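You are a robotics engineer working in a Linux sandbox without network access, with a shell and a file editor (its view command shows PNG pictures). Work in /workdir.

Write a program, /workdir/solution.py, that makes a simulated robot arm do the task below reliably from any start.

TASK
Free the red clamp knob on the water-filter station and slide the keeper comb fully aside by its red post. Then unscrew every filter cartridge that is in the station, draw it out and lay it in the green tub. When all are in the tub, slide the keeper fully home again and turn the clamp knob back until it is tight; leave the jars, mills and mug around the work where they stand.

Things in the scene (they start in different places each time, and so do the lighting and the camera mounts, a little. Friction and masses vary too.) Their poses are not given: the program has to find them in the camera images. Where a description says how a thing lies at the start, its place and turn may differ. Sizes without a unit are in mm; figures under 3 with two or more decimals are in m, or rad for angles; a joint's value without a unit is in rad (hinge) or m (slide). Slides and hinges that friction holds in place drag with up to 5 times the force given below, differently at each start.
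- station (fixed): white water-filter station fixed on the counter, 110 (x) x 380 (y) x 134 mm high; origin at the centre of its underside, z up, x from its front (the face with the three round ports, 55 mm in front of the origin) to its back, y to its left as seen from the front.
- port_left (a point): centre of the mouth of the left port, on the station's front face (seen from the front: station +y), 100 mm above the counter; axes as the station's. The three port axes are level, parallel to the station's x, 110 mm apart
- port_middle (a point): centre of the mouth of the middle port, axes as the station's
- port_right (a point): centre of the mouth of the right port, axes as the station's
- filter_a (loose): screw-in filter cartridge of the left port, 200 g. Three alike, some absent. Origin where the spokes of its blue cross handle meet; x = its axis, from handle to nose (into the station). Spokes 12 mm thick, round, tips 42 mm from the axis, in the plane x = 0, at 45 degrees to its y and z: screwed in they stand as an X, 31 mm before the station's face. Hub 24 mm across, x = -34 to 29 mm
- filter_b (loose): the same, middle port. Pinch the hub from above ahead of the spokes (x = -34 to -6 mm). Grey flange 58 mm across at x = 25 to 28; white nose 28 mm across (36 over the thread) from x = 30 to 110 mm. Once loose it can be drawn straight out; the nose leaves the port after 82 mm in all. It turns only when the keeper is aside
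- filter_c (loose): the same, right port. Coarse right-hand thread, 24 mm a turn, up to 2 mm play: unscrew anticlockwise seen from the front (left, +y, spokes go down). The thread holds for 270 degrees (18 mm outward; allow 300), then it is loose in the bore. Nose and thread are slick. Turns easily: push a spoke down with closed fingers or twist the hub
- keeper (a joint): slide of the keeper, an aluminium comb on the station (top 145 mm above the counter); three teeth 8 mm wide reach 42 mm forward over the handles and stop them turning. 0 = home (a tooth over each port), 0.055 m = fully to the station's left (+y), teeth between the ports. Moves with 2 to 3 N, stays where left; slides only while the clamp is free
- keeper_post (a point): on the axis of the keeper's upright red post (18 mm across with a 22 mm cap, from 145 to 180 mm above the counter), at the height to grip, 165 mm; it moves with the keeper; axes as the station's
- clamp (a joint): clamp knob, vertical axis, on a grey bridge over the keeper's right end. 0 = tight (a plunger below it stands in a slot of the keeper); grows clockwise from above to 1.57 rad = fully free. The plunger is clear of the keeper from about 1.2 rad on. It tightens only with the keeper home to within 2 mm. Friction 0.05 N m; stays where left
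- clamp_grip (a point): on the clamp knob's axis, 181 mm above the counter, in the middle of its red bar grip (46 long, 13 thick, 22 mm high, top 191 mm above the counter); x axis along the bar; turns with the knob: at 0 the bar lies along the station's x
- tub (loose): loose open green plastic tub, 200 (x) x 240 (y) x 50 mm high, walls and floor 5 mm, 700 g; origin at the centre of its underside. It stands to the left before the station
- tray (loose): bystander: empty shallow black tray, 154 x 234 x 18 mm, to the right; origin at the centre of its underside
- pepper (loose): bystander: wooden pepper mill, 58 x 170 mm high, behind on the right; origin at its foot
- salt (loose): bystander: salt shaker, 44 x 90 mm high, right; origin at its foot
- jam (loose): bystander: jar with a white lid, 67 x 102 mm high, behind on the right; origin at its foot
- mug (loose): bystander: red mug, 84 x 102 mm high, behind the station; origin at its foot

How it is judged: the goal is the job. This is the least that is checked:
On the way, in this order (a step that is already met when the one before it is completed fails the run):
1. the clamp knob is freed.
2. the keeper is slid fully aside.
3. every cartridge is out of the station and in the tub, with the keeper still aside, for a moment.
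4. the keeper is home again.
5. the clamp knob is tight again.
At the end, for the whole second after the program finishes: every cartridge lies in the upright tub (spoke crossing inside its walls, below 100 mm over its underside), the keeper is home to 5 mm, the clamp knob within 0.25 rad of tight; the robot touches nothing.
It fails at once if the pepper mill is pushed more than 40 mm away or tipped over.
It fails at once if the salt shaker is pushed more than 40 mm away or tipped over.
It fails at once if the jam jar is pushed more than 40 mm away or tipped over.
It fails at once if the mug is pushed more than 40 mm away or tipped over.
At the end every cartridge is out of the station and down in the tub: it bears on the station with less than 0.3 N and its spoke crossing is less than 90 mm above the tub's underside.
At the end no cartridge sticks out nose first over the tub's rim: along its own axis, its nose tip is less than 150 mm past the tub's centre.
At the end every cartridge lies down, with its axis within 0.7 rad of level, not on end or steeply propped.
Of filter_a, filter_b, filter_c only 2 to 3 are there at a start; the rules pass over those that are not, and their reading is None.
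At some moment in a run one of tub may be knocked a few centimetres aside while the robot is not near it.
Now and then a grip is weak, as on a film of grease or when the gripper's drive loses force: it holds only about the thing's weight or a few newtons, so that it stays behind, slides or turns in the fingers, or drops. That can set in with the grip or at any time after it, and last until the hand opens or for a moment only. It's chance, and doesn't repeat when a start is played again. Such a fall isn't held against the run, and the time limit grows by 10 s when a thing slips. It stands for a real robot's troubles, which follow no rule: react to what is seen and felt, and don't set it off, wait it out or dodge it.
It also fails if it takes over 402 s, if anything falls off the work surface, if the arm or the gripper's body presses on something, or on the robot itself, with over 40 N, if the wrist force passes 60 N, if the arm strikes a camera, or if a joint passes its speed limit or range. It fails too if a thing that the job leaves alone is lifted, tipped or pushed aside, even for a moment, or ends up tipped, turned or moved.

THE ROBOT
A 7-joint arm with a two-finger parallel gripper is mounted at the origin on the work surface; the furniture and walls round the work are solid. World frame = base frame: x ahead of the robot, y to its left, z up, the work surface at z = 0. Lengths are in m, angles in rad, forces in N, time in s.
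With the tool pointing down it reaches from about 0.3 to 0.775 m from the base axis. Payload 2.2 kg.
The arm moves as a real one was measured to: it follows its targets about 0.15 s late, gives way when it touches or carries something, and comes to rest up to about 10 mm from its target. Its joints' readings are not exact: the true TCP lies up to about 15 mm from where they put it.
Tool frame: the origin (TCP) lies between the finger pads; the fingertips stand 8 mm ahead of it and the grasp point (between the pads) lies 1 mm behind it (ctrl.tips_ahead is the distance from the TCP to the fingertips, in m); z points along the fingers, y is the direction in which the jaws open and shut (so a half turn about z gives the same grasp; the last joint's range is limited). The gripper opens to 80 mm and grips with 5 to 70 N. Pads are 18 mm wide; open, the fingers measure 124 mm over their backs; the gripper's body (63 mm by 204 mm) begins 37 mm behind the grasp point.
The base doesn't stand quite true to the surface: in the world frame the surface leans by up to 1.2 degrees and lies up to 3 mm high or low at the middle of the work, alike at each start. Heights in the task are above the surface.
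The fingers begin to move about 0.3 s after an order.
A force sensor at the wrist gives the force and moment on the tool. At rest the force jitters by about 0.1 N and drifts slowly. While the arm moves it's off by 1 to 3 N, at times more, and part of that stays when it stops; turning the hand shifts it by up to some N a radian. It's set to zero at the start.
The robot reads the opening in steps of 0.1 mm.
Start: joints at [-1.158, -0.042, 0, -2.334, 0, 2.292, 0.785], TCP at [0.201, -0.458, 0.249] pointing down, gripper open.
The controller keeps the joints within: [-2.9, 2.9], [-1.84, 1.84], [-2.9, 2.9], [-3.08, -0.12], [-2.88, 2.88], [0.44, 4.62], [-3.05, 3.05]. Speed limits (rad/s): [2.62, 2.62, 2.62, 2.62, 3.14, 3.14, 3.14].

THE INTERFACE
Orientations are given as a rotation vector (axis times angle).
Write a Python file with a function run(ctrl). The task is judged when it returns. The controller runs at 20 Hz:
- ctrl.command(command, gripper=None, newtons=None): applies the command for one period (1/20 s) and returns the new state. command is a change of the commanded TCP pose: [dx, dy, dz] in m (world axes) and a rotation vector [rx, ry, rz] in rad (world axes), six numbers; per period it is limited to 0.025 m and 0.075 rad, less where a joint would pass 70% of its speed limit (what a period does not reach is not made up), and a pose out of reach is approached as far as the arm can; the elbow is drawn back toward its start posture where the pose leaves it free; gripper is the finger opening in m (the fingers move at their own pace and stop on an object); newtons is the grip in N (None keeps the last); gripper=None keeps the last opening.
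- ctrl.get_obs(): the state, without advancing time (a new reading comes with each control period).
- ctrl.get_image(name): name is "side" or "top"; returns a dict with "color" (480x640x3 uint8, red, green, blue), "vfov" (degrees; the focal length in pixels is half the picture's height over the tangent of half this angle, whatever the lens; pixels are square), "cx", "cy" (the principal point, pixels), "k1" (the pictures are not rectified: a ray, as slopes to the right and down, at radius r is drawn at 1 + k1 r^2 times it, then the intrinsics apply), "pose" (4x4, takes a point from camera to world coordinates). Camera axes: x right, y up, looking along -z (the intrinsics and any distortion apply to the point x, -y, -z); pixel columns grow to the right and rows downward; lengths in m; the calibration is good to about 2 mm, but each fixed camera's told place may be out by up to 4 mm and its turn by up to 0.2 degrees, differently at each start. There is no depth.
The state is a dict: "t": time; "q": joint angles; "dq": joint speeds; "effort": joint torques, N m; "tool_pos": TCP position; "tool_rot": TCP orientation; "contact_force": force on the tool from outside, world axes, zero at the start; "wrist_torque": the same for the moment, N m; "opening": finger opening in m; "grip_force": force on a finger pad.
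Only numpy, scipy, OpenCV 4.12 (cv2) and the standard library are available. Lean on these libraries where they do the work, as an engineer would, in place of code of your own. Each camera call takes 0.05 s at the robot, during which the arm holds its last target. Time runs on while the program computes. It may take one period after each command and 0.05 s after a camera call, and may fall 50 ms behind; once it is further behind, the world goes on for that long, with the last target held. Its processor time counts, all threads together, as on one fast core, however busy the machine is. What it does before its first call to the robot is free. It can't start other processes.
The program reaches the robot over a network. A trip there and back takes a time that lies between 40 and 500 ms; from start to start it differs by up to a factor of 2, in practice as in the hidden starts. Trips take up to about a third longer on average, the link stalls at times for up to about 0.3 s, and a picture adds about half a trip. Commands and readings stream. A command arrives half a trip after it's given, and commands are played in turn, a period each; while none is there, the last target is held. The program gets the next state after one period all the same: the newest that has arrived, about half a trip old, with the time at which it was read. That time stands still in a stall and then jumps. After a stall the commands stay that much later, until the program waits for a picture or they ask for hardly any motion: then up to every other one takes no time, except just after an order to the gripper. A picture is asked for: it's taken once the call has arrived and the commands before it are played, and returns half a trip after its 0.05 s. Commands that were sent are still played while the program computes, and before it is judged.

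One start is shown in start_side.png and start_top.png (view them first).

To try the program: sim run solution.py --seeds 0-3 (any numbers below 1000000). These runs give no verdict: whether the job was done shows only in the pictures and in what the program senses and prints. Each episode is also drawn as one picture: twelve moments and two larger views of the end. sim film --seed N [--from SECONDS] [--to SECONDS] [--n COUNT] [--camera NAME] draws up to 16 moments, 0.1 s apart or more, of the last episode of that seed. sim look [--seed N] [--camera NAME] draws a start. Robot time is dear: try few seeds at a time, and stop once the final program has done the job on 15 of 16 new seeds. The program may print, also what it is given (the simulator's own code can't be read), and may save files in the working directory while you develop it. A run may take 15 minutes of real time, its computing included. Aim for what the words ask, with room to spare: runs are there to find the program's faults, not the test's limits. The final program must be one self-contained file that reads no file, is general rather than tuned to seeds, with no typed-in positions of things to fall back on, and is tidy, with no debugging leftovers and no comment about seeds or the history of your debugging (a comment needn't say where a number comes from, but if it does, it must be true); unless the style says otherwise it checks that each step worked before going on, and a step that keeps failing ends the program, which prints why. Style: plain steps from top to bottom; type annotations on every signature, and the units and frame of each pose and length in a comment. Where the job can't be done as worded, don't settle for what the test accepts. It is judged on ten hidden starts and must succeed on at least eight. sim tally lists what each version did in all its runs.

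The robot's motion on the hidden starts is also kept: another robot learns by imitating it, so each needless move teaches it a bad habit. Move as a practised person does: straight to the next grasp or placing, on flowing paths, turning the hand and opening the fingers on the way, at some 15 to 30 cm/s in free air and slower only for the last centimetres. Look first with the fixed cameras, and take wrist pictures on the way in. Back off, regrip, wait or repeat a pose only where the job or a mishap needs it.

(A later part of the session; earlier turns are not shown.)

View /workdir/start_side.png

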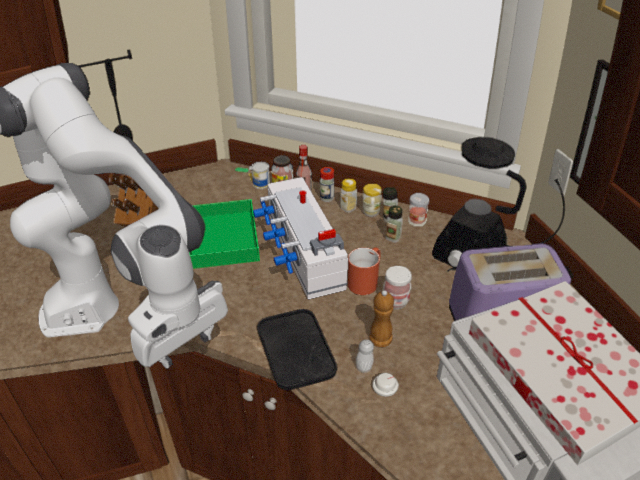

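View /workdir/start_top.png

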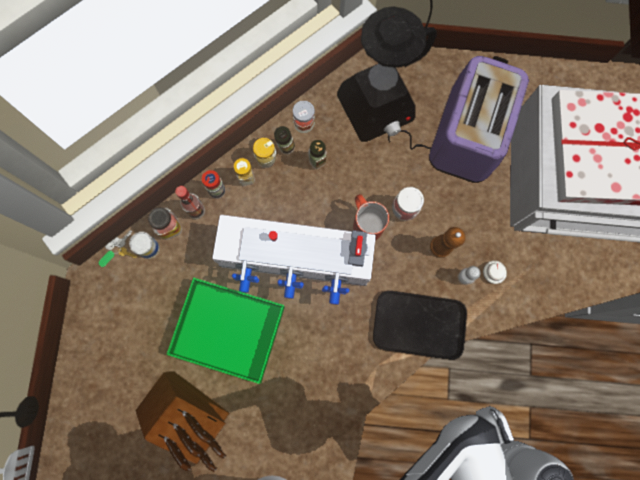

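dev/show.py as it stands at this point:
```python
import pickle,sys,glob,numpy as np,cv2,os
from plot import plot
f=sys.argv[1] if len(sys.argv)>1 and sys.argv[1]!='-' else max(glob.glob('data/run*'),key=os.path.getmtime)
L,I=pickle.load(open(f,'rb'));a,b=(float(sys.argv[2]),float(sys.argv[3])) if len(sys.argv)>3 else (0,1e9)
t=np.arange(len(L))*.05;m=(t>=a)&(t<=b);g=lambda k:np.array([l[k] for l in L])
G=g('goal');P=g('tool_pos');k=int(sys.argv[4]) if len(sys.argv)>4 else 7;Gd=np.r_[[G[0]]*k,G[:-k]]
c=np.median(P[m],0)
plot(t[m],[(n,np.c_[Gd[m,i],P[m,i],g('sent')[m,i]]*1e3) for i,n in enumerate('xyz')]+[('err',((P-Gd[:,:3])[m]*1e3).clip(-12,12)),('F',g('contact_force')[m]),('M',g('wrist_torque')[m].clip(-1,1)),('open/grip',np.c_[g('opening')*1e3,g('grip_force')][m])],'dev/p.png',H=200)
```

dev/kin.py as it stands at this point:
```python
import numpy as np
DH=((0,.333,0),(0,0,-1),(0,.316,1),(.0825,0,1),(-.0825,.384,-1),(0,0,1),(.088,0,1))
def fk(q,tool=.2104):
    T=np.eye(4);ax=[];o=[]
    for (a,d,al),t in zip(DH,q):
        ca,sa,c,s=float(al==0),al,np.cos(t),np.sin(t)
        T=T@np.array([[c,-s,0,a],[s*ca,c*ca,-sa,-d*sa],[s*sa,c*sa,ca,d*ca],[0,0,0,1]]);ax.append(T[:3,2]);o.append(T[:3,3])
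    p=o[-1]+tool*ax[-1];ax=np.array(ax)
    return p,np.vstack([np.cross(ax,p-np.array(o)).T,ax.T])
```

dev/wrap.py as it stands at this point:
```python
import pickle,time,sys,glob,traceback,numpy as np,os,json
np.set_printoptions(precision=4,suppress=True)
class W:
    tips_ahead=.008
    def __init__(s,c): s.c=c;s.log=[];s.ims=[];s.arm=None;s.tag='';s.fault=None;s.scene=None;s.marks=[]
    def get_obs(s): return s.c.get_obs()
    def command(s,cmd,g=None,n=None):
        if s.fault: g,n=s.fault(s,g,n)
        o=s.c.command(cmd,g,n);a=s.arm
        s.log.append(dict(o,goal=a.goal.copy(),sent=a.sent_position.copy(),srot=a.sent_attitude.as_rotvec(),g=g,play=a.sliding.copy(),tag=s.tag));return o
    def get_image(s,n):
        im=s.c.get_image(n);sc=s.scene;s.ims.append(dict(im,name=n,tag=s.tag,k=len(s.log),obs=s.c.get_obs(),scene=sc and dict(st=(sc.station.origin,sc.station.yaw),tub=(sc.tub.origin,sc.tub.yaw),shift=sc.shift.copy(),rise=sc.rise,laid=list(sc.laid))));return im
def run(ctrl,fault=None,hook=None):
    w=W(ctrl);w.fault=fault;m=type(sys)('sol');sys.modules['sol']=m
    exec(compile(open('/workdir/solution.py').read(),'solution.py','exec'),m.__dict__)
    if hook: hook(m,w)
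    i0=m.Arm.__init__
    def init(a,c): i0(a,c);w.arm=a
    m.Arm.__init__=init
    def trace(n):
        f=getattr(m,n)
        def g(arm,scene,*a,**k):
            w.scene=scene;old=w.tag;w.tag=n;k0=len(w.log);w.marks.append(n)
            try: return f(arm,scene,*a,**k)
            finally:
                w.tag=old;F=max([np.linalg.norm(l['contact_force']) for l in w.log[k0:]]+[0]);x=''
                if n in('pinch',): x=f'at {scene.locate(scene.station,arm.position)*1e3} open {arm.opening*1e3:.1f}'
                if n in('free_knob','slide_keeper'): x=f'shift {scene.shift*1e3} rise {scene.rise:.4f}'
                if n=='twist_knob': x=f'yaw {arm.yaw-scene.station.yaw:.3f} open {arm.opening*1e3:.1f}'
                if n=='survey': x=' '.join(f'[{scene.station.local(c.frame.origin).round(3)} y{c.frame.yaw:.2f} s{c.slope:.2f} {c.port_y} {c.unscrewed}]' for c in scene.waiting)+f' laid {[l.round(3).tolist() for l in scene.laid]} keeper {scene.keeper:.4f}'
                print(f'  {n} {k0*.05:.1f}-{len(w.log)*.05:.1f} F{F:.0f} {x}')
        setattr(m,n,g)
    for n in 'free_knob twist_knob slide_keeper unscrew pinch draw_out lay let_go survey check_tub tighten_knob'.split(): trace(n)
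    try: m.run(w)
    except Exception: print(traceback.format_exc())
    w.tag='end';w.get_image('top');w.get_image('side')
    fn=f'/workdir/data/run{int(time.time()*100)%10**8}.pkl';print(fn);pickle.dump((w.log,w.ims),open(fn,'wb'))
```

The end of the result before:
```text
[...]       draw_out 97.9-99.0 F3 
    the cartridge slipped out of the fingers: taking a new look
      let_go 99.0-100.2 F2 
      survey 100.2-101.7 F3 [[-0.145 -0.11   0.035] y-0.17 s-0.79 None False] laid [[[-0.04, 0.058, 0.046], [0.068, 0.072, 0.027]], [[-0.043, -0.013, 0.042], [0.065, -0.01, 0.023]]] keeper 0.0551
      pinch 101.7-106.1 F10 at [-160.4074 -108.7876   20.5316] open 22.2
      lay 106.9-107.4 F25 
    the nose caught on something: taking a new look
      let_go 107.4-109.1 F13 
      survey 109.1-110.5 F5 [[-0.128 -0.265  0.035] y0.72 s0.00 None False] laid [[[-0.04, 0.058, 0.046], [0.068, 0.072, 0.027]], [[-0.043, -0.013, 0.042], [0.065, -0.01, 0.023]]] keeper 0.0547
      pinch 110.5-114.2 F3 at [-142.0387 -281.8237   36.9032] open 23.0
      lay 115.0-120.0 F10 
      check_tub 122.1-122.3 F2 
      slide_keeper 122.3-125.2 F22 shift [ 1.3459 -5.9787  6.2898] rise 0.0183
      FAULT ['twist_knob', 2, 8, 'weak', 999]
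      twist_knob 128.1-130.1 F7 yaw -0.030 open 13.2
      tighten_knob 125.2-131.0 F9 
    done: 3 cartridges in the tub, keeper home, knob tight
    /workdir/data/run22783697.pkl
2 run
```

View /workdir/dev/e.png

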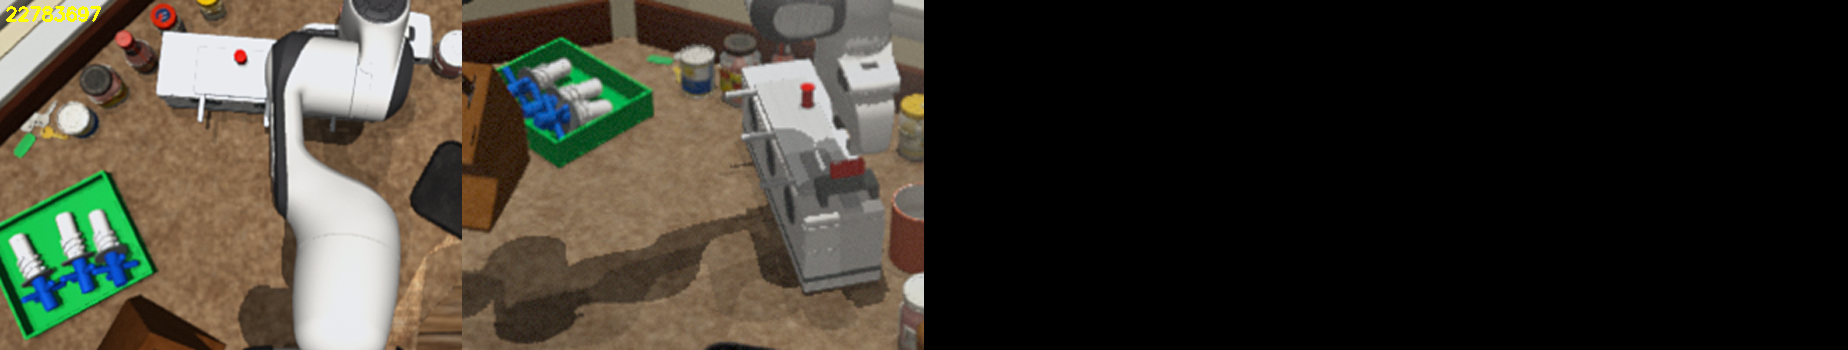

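```bash
cd /workdir; python3 dev/show.py data/run22783697.pkl 89 110 8; python3 - <<'E'
import pickle,cv2,numpy as np
L,I=pickle.load(open('data/run22783697.pkl','rb'));o=[]
S=[i for i in I if i['tag']=='survey']
for t,s in zip(S[::2],S[1::2]):
    o.append(np.vstack([cv2.resize(t['color'][200:390,60:440,::-1],None,fx=1,fy=1),cv2.resize(s['color'][150:340,160:350,::-1],None,fx=2,fy=2)]))
cv2.imwrite('dev/e.png',np.hstack(o))
E
sim film --seed 6 --from 52 --to 58 --n 4 --camera top
```

View /workdir/dev/p.png

View /workdir/dev/e.png

```bash
cd /workdir; sim film --seed 6 --from 56.5 --to 58 --n 2 --camera side; ls -t pics | head -4; python3 - <<'E'
import cv2,glob,os,numpy as np
f=sorted(glob.glob('pics/part*'),key=os.path.getmtime)[-2:]
ims=[cv2.imread(x) for x in f];print([i.shape for i in ims])
cv2.imwrite('dev/s.png',np.vstack([cv2.resize(i,(1800,int(i.shape[0]*1800/i.shape[1]))) for i in ims]))
E
```

View /workdir/dev/s.png

```text
picture: /workdir/pics/part_2_6.png
```

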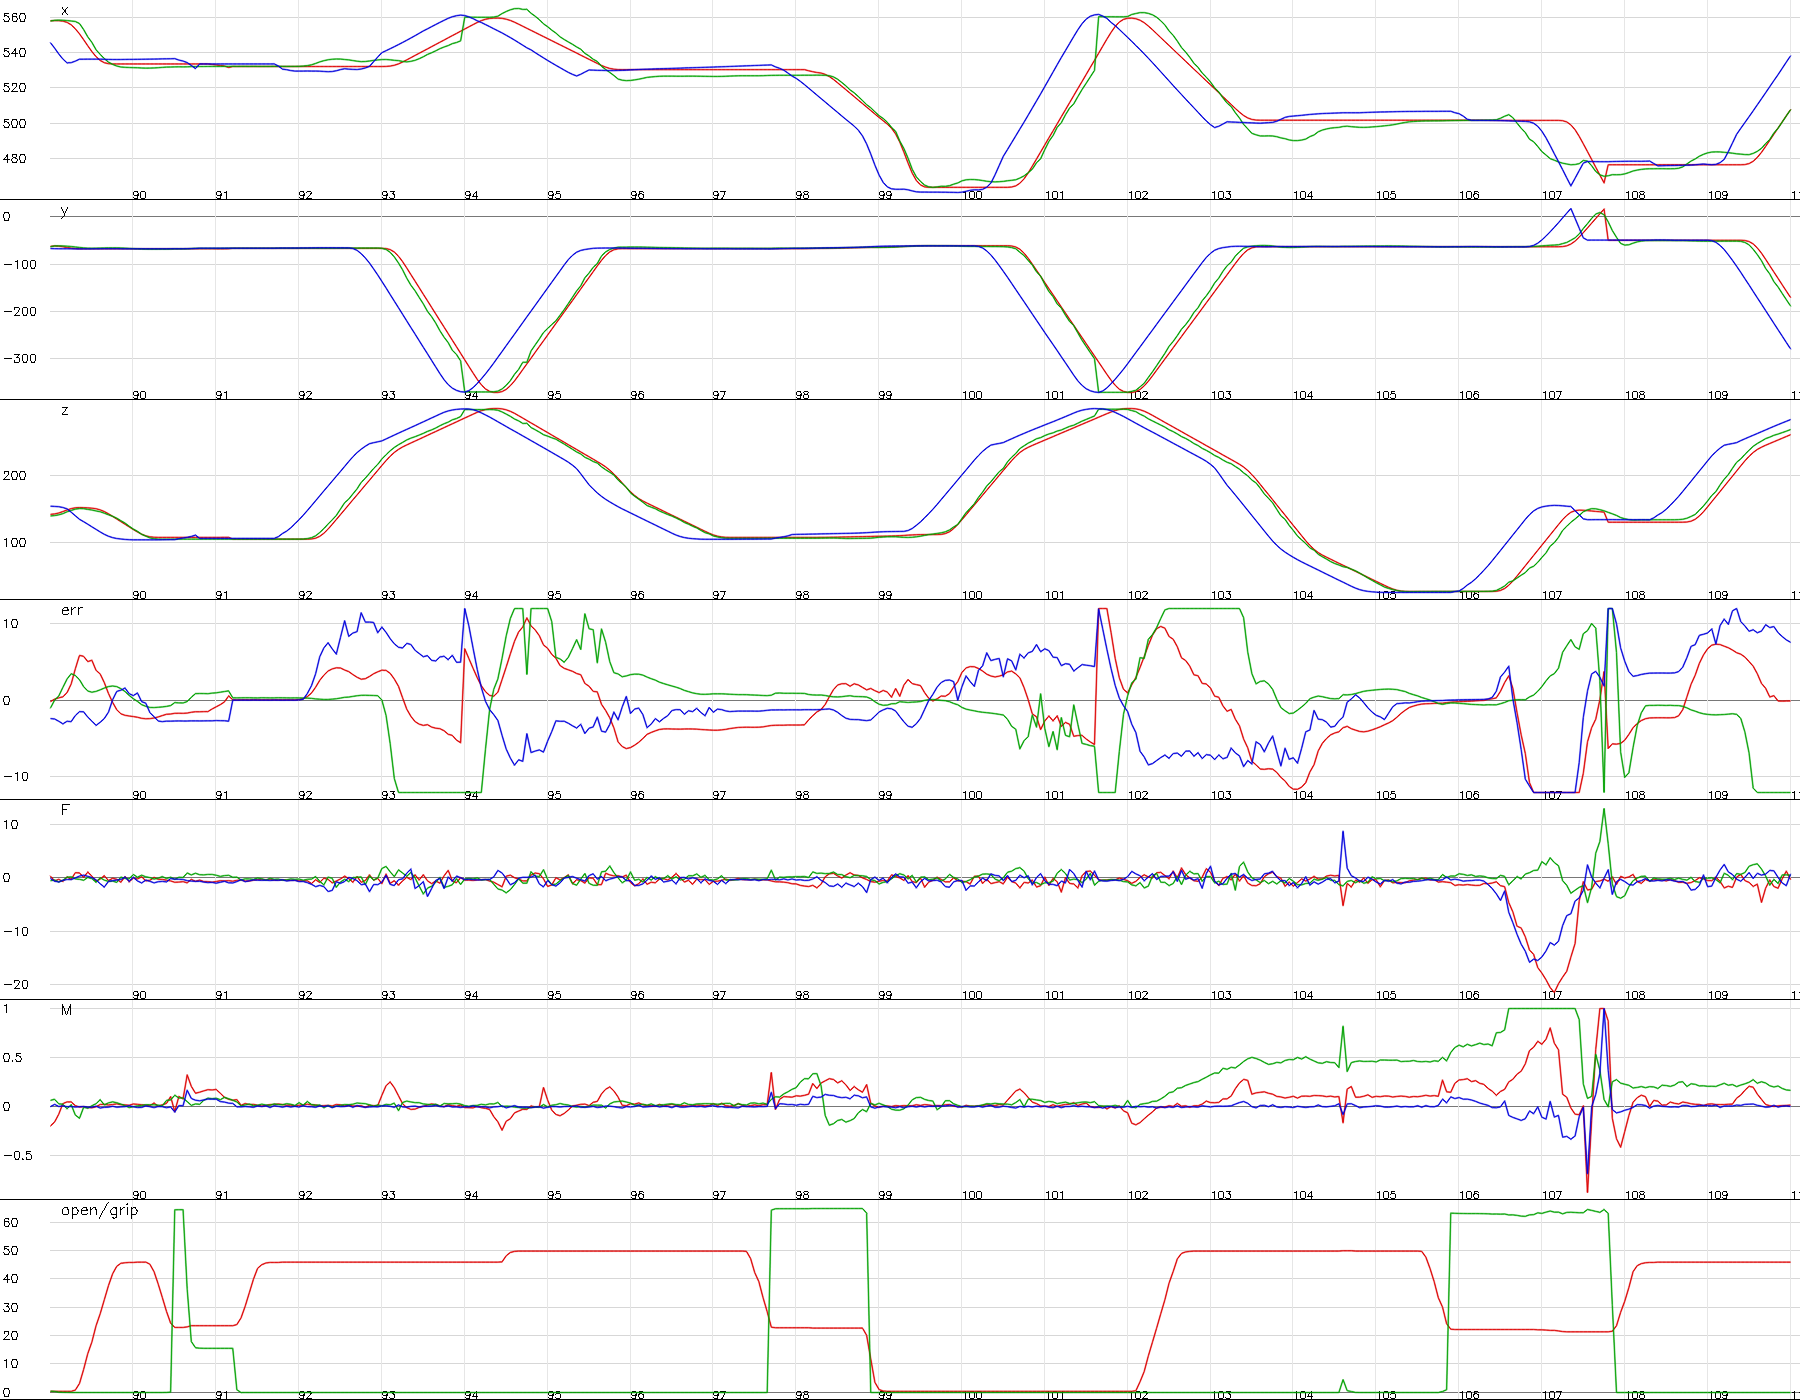

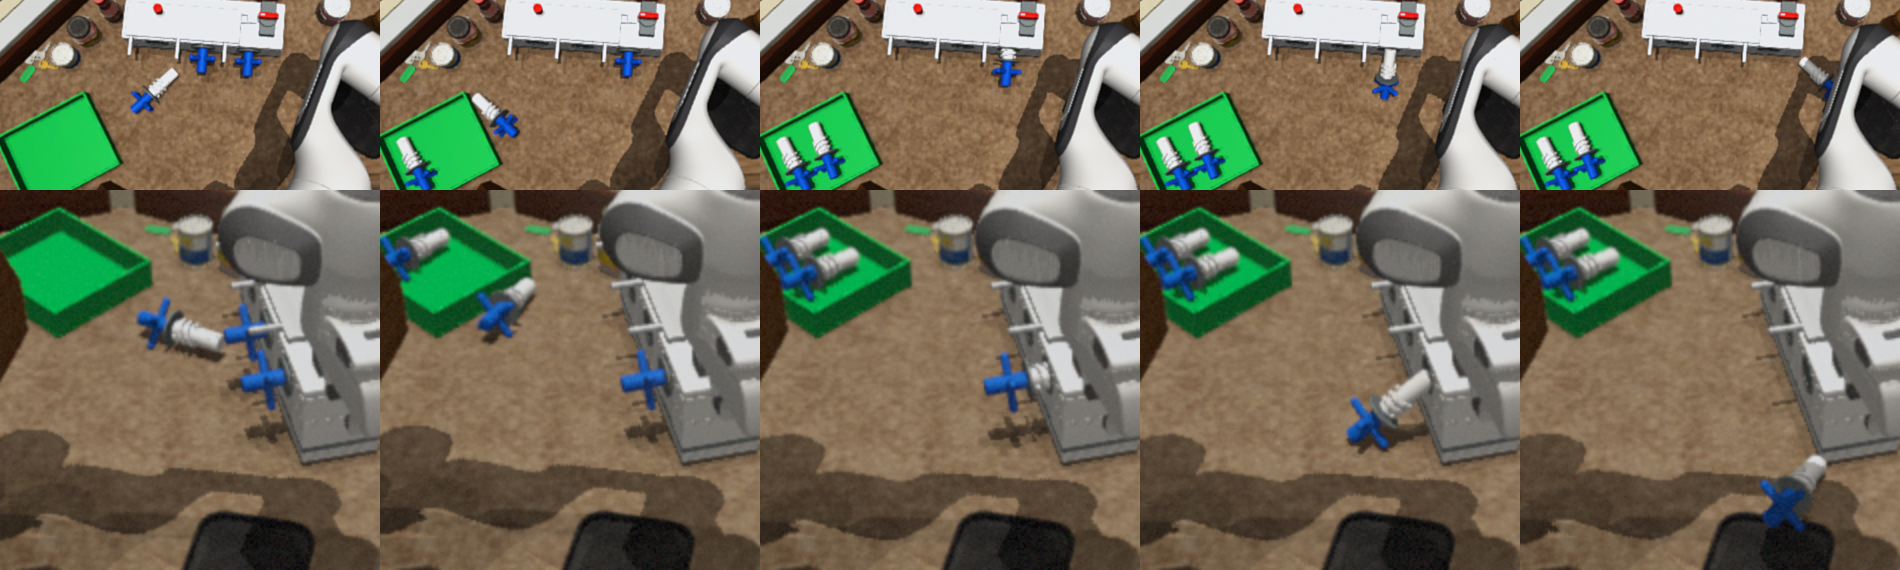

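```text
picture: /workdir/pics/part_3_6.png
part_3_6.png
part_2_6.png
film_26_7.png
film_26_6.png
[(900, 1200, 3), (450, 1200, 3)]
```

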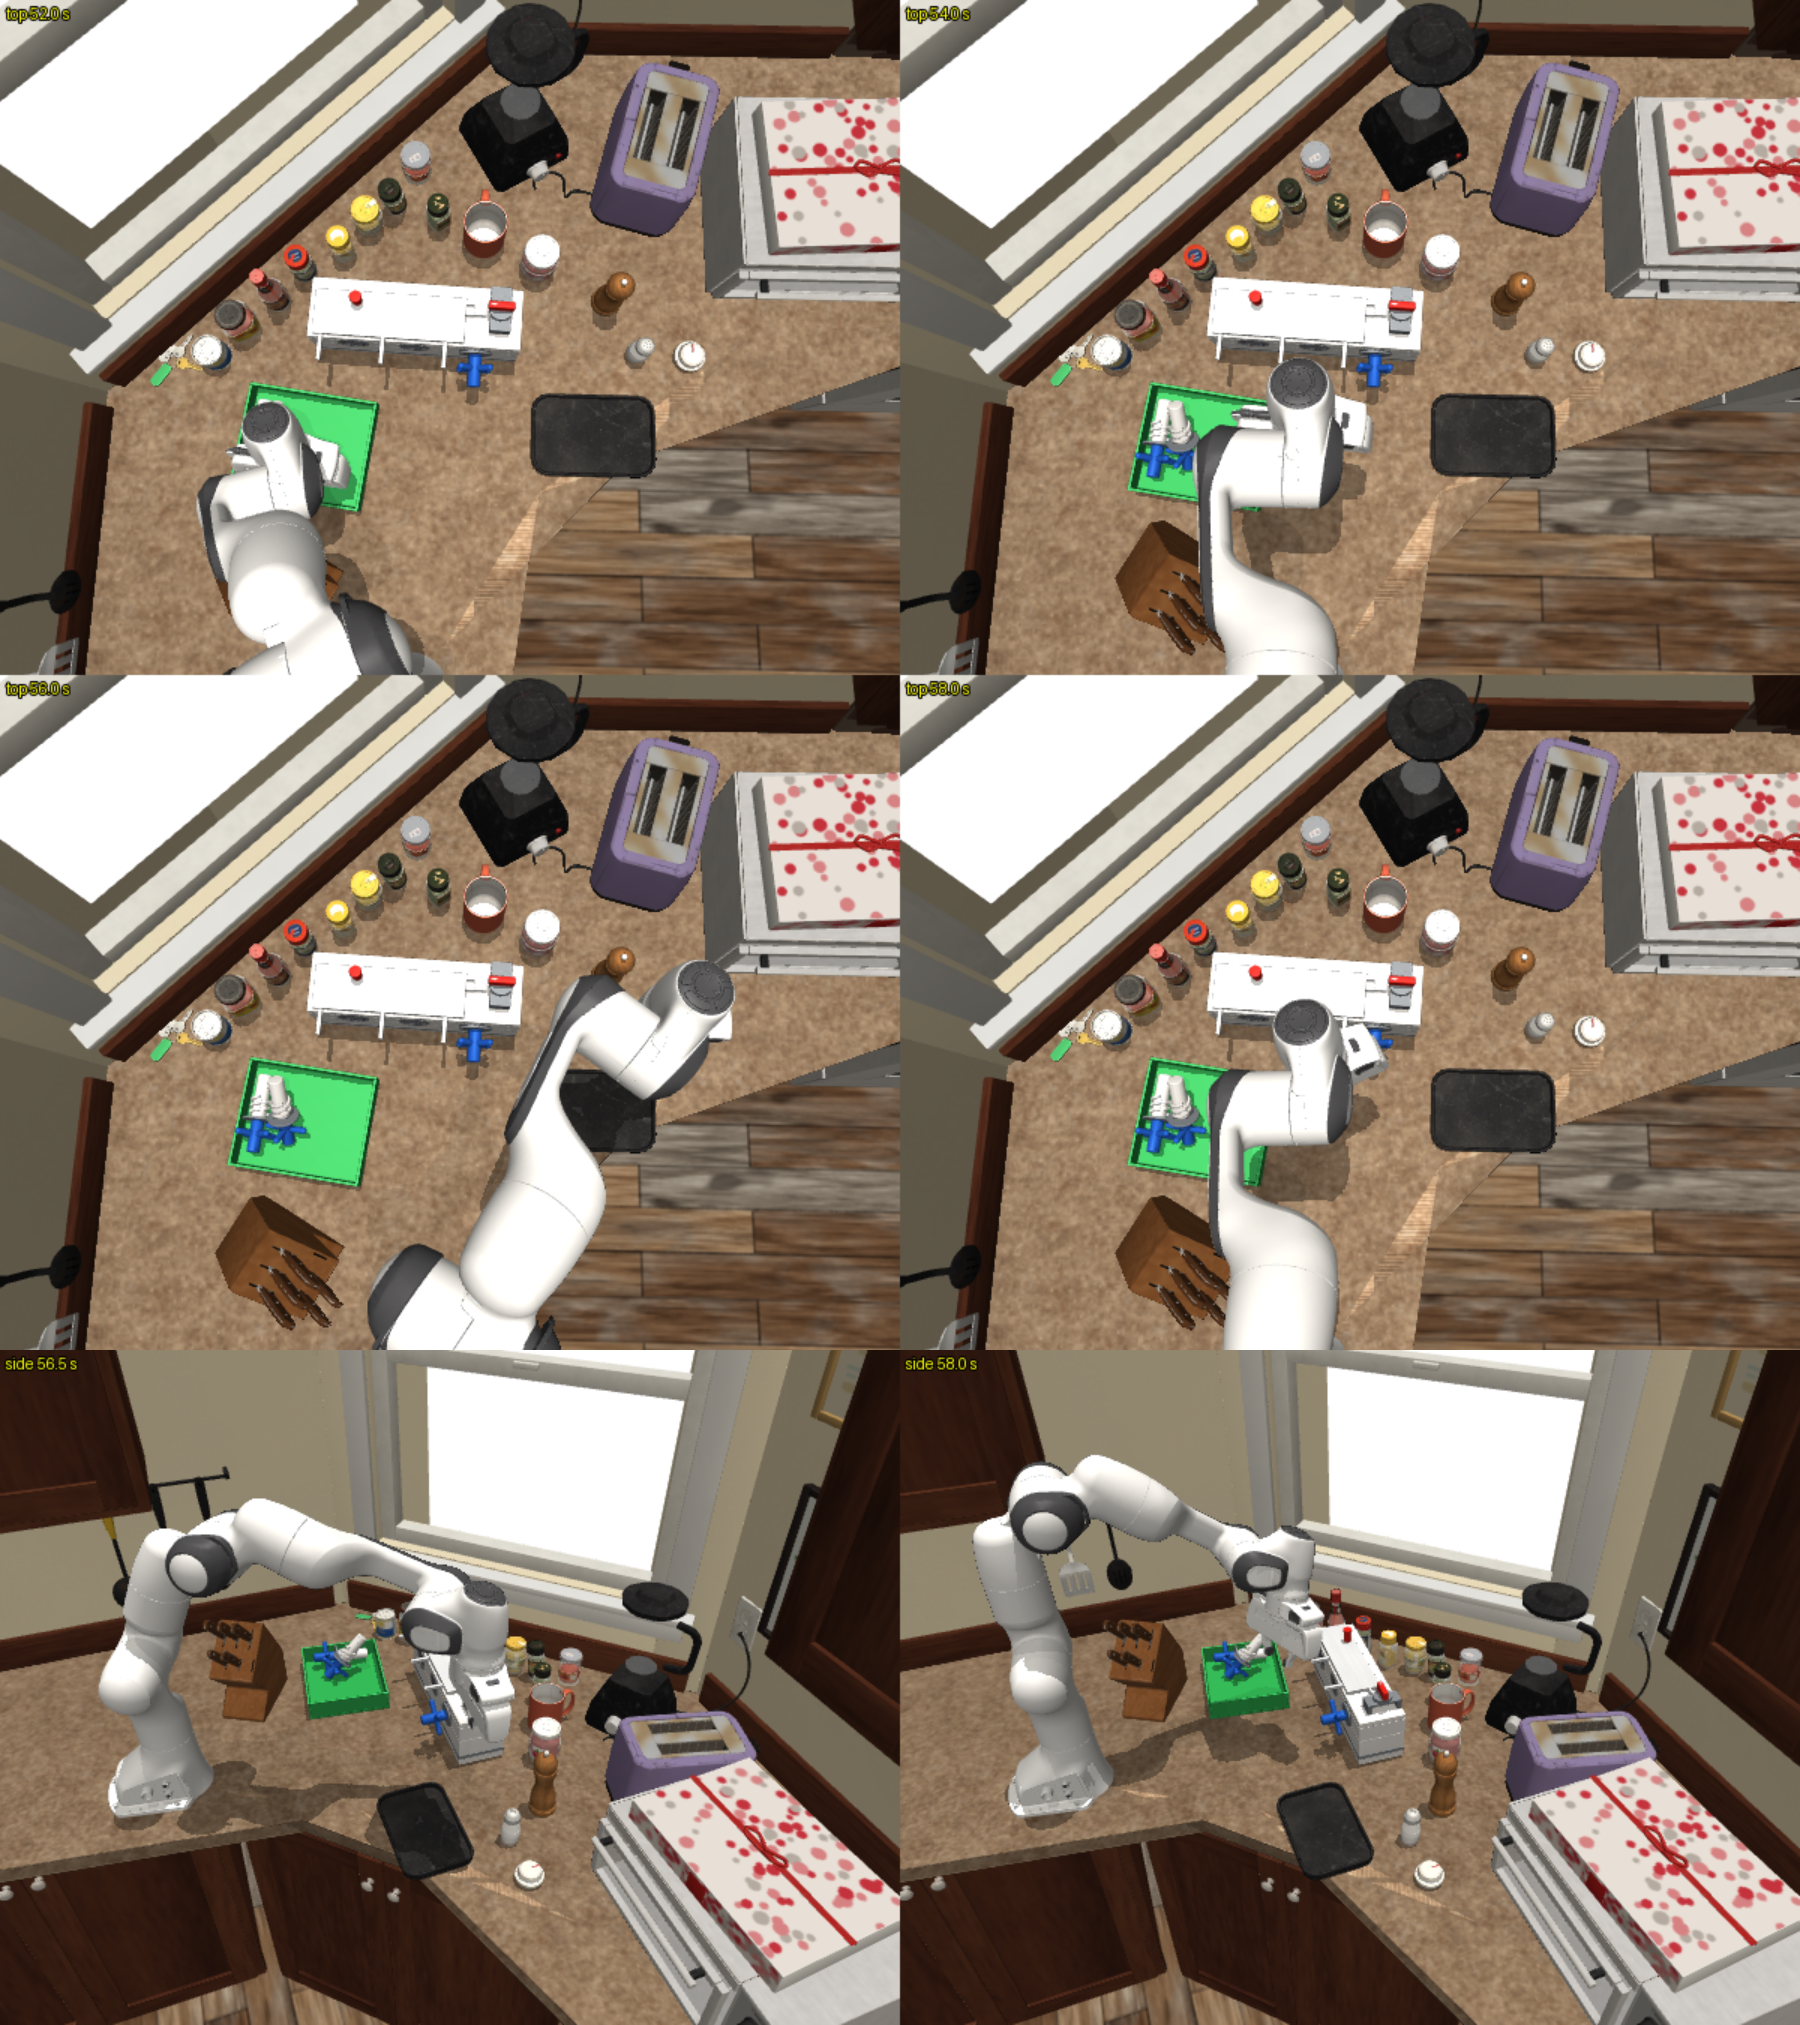

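```bash
cd /workdir; python3 - <<'E'
s=open('dev/wrap.py').read()
s=s.replace("""    w.tag='end';w.get_image('top');w.get_image('side')
    fn=f'/workdir/data/run{int(time.time()*100)%10**8}.pkl';print(fn);pickle.dump((w.log,w.ims),open(fn,'wb'))""","""    finally:
        try: w.tag='end';w.get_image('top');w.get_image('side')
        finally: fn=f'/workdir/data/run{int(time.time()*100)%10**8}.pkl';print(fn);pickle.dump((w.log,w.ims),open(fn,'wb'))""")
open('dev/wrap.py','w').write(s)
E
sim run dev/fault.py --seeds 6 | tail -5
cat > dev/clear.py <<'E'
import pickle,sys,numpy as np
from scipy.spatial import ConvexHull
from kin import DH
np.set_printoptions(precision=3,suppress=True,linewidth=170)
V=np.array([(0.257,0.208,0.226),(0.296,0.273,0.093),(0.295,0.275,0),(0.201,0.11,0.138),(0.22,0.13,0)]);V=np.r_[V,V+[-.092,.05,0]]
h=ConvexHull(V);rng=np.random.default_rng(0);B=np.concatenate([rng.dirichlet([.5]*3,600)@V[s] for s in h.simplices])
K=np.concatenate([np.linspace(a,b,10) for a,b in (((.225,.17,.21),(.18,.085,.31)),((.17,.215,.21),(.13,.148,.29)))])
from scipy.spatial import cKDTree
tB,tK=cKDTree(B),cKDTree(K)
def frames(q):
    T=np.eye(4);o=[]
    for (a,d,al),t in zip(DH,q):
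        ca,sa,c,s=float(al==0),al,np.cos(t),np.sin(t);T=T@np.array([[c,-s,0,a],[s*ca,c*ca,-sa,-d*sa],[s*sa,c*sa,ca,d*ca],[0,0,0,1]]);o.append(T)
    return o
caps=[((0,-.01,0),(0,.085,0),.052),((0,.09,0),(0,.07,-.14),.042),((0,.03,-.17),(0,0,-.35),.06)]
P=np.concatenate([np.linspace(a,b,7) for a,b,r in caps]);R=np.repeat([c[2] for c in caps],7)
def clear(q):
    T=frames(q)[4];W=P@T[:3,:3].T+T[:3,3]-[0,-.005,.006];d=tB.query(W)[0]-R;return d.min(),d.argmin(),(tK.query(W)[0]-R-.012).min()
if __name__=='__main__':
  for f in sys.argv[1:]:
    L,I=pickle.load(open(f,'rb'));c=np.array([clear(l['q']) for l in L[::2]]);i=c[:,0].argmin();print(f,'block',c[i,:2],L[2*i]['tag'],L[2*i]['tool_pos'],L[2*i]['goal'][3:],'knives',c[:,2].min().round(3))
    if len(sys.argv)==2:
        for l in L[-16:]: print(l['t'],l['tool_pos'],l['goal'][:3],np.array(clear(l['q'])),l['effort'][:5])
E
f=$(ls -t data/run* | head -1); python3 dev/clear.py $f; python3 dev/clear.py data/run227[1-8]*.pkl data/run22634618.pkl data/run22567953.pkl data/run22550570.pkl
```

```text
      survey 58.7-61.2 F3 [[-0.226  0.225  0.035] y0.35 s-0.26 None False] [[-0.085 -0.11   0.1  ] y-0.05 s0.00 -0.11 False] laid [[[-0.028, 0.078, 0.048], [0.076, 0.108, 0.029]]] keeper 0.0537
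      pinch 61.2-64.7 F3 at [-255.9477  215.706   142.9949] open 50.0
    /workdir/data/run22805421.pkl
seed 6 drawn, picture: /workdir/pics/film_27_6.png
1 run
data/run22805421.pkl block [-0.  6.] let_go [0.426 0.239 0.091] [ 0.244 -0.3  ] knives -0.014
67.9 [0.435 0.168 0.222] [0.433 0.224 0.187] [0.125 6.    0.094] [  0.697 -18.702  -0.551  19.25   -0.731]
67.95 [0.432 0.179 0.222] [0.433 0.224 0.179] [0.122 5.    0.093] [  0.334 -17.737  -0.914  19.059  -0.734]
68.0 [0.429 0.191 0.22 ] [0.433 0.224 0.172] [0.118 5.    0.092] [ -0.135 -17.381  -1.381  19.383  -0.759]
68.05 [0.426 0.201 0.216] [0.433 0.224 0.164] [0.114 5.    0.09 ] [ -0.692 -17.774  -1.884  19.479  -0.763]
68.1 [0.423 0.209 0.212] [0.433 0.224 0.156] [0.108 5.    0.088] [ -1.194 -18.506  -2.335  19.337  -0.693]
68.15 [0.422 0.215 0.207] [0.433 0.224 0.148] [0.102 4.    0.086] [ -1.472 -19.12   -2.567  19.119  -0.474]
68.2 [0.421 0.22  0.2  ] [0.433 0.224 0.141] [0.095 5.    0.083] [ -1.307 -19.693  -2.418  18.971  -0.309]
68.2417 [0.421 0.221 0.195] [0.433 0.224 0.133] [0.089 5.    0.08 ] [ -1.182 -20.238  -2.107  18.849  -0.327]
68.3 [0.421 0.223 0.186] [0.433 0.224 0.125] [0.08  5.    0.076] [ -1.226 -21.021  -2.148  18.578  -0.519]
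68.3333 [0.421 0.224 0.182] [0.433 0.224 0.118] [0.075 5.    0.073] [ -1.174 -21.411  -2.152  18.374  -0.543]
68.3917 [0.421 0.224 0.173] [0.433 0.224 0.111] [0.066 5.    0.067] [ -0.726 -22.026  -1.915  18.022  -0.568]
68.4417 [0.422 0.224 0.165] [0.433 0.224 0.105] [0.058 6.    0.061] [  0.007 -22.514  -1.615  17.764  -0.599]
68.5 [0.422 0.223 0.156] [0.433 0.224 0.1  ] [0.048 6.    0.055] [  1.004 -23.096  -1.163  17.4    -0.581]
68.5083 [0.422 0.223 0.155] [0.433 0.224 0.096] [0.047 6.    0.053] [  1.121 -23.173  -1.086  17.344  -0.597]
68.5083 [0.422 0.223 0.155] [0.433 0.224 0.093] [0.047 6.    0.053] [  1.121 -23.173  -1.086  17.344  -0.597]
68.5083 [0.422 0.223 0.155] [0.433 0.224 0.09 ] [0.047 6.    0.053] [  1.121 -23.173  -1.086  17.344  -0.597]
data/run22714769.pkl block [0.064 6.   ] lay [0.421 0.163 0.049] [-0.018  0.206] knives 0.095
data/run22718139.pkl block [0.024 6.   ] lay [0.284 0.124 0.065] [-0.474  0.298] knives 0.007
data/run22737260.pkl block [0.037 6.   ] lay [0.358 0.145 0.06 ] [-0.115  0.24 ] knives 0.062
data/run22737826.pkl block [0.033 6.   ] lay [0.361 0.166 0.06 ] [0.06 0.28] knives 0.062
data/run22738038.pkl block [0.046 6.   ] lay [0.391 0.125 0.112] [0.05 0.  ] knives 0.044
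data/run22738133.pkl block [0.044 0.   ] lay [0.337 0.303 0.059] [0.481 0.208] knives 0.071
data/run22747087.pkl block [0.058 6.   ] lay [0.361 0.143 0.063] [-0.551  0.337] knives 0.07
data/run22748778.pkl block [0.034 6.   ] lay [0.322 0.143 0.065] [-0.322  0.36 ] knives 0.043
data/run22783697.pkl block [0.043 6.   ]  [0.421 0.217 0.05 ] [0.873 0.175] knives 0.079
data/run22634618.pkl block [0.02 3.  ] lay [0.289 0.199 0.071] [-0.45  0.36] knives 0.005
Traceback (most recent call last):
  File "/workdir/dev/clear.py", line 21, in <module>
    L,I=pickle.load(open(f,'rb'));c=np.array([clear(l['q']) for l in L[::2]]);i=c[:,0].argmin();print(f,'block',c[i,:2],L[2*i]['tag'],L[2*i]['tool_pos'],L[2*i]['goal'][3:],'knives',c[:,2].min().round(3))
                                                                                                                        ~~~~~~^^^^^^^
KeyError: 'tag'
```

```bash
cd /workdir; python3 - <<'E'
import sys,pickle,numpy as np,cv2;sys.path.insert(0,'dev')
from clear import *
L,I=pickle.load(open('data/run22805421.pkl','rb'))
c=np.array([clear(l['q']) for l in L]);i=c[:,0].argmin();print(i*.05,len(L)*.05)
for l in L[i-50:i+8:3]: print(l['tag'],round(l['t'],2),l['tool_pos'],l['goal'],np.array(clear(l['q'])),l['effort'][:4],l['contact_force'])
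o=[]
S=[i for i in I if i['tag']=='survey']
for t,s in zip(S[::2],S[1::2]):
    o.append(np.vstack([cv2.resize(t['color'][230:390,130:330,::-1],None,fx=3,fy=3),cv2.resize(s['color'][160:280,170:320,::-1],None,fx=4,fy=4)]))
cv2.imwrite('dev/e.png',np.hstack(o))
E
sim tally | tail -4
```

View /workdir/dev/e.png

```text
58.35 64.65
pinch 58.95 [0.418 0.187 0.223] [ 0.418  0.23   0.172  0.244 -0.3  ] [0.111 6.    0.08 ] [  0.169 -15.879  -1.313  19.121] [-1.717 -0.171  1.168]
pinch 59.1 [0.408 0.215 0.213] [ 0.418  0.23   0.15   0.244 -0.3  ] [0.096 6.    0.076] [ -3.398 -15.321  -3.631  19.079] [-1.111  1.319  0.822]
pinch 59.24 [0.405 0.227 0.196] [ 0.418  0.23   0.127  0.244 -0.3  ] [0.076 6.    0.066] [ -2.97  -17.339  -2.531  18.798] [-1.355  0.254 -0.712]
pinch 59.39 [0.408 0.226 0.174] [ 0.418  0.23   0.106  0.244 -0.3  ] [0.054 6.    0.047] [ -0.664 -19.32   -1.914  17.907] [ 0.134  0.911 -0.216]
pinch 59.52 [0.409 0.226 0.154] [ 0.418  0.23   0.091  0.244 -0.3  ] [0.037 6.    0.024] [  0.738 -20.861  -1.604  17.163] [-0.726 -0.354 -0.56 ]
pinch 59.7 [0.419 0.228 0.136] [ 0.418  0.23   0.082  0.244 -0.3  ] [0.023 6.    0.006] [  0.977 -20.096  -0.661   9.955] [-0.463 -0.182 -1.375]
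pinch 59.85 [0.419 0.227 0.112] [ 0.418  0.23   0.073  0.244 -0.3  ] [ 0.015  6.    -0.008] [  1.238 -26.424   1.232  14.748] [-0.756  0.341 -2.352]
pinch 60.0 [0.415 0.226 0.09 ] [ 0.418  0.23   0.064  0.244 -0.3  ] [ 0.011  6.    -0.014] [  1.204 -29.442   0.904  14.89 ] [ 0.274  0.904 -0.364]
pinch 60.15 [0.417 0.228 0.082] [ 0.418  0.23   0.055  0.244 -0.3  ] [ 0.012  6.    -0.01 ] [  1.502 -26.149   0.648  12.176] [-2.046 -1.292  8.346]
pinch 60.29 [0.42  0.229 0.082] [ 0.418  0.23   0.046  0.244 -0.3  ] [ 0.015  6.    -0.005] [  1.116 -23.461  -0.366  10.767] [-1.621 -2.067 12.299]
let_go 60.43 [0.421 0.23  0.081] [ 0.42   0.229  0.082  0.244 -0.3  ] [0.021 6.    0.001] [  1.997 -20.603   0.024   9.298] [-2.13  -4.019 18.305]
let_go 60.6 [0.424 0.228 0.08 ] [ 0.42   0.229  0.082  0.244 -0.3  ] [0.029 6.    0.01 ] [  3.344 -17.324   0.626   8.079] [-3.981 -6.972 27.88 ]
let_go 60.75 [0.424 0.23  0.079] [ 0.42   0.229  0.082  0.244 -0.3  ] [0.034 6.    0.015] [ -0.625 -23.794   3.724   9.531] [-5.782 -8.036 21.219]
let_go 60.9 [0.425 0.234 0.08 ] [ 0.42   0.229  0.091  0.244 -0.3  ] [0.024 6.    0.007] [  0.83  -24.511   1.099   9.427] [-3.925 -5.92  18.687]
let_go 61.04 [0.426 0.234 0.08 ] [ 0.42   0.229  0.112  0.244 -0.3  ] [0.022 6.    0.006] [  1.278 -24.551   1.19    9.045] [-3.639 -4.786 18.831]
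let_go 61.2 [0.426 0.233 0.08 ] [ 0.42   0.229  0.135  0.244 -0.3  ] [0.019 6.    0.003] [  1.657 -27.891   1.952   9.737] [-1.704 -3.632 12.613]
let_go 61.34 [0.426 0.235 0.082] [ 0.42   0.229  0.158  0.244 -0.3  ] [ 0.009  6.    -0.005] [ -1.06  -33.081   1.526  12.492] [-1.183 -1.254  0.758]
let_go 61.48 [0.426 0.239 0.091] [ 0.42   0.229  0.181  0.244 -0.3  ] [-0.     6.    -0.011] [ -0.219 -34.329   2.598  13.407] [-1.865  0.082  0.234]
let_go 61.65 [0.432 0.237 0.118] [ 0.42   0.229  0.204  0.244 -0.3  ] [0.003 6.    0.001] [  0.574 -31.079   2.301  14.004] [0.479 0.178 0.503]
survey 61.8 [0.43  0.24  0.143] [ 0.42   0.229  0.227  0.244 -0.3  ] [0.02  6.    0.024] [ -1.317 -28.956   0.31   15.399] [ 0.725 -0.051  0.491]
version 5, dev/exp.py: 1 runs, on seeds 3; peak wrist force 29 N, highest fall 0 mm, largest shift of a thing to be left alone 0 mm
version 6, dev/wrap.py: 8 runs, on seeds 2-3,6-11; peak wrist force 25 N, highest fall 4 mm, largest shift of a thing to be left alone 0 mm
version 7, dev/fault.py: 3 runs, on seeds 6-7; peak wrist force 33 N, highest fall 65 mm, largest shift of a thing to be left alone 1 mm
The program as it stands hasn't run.
```

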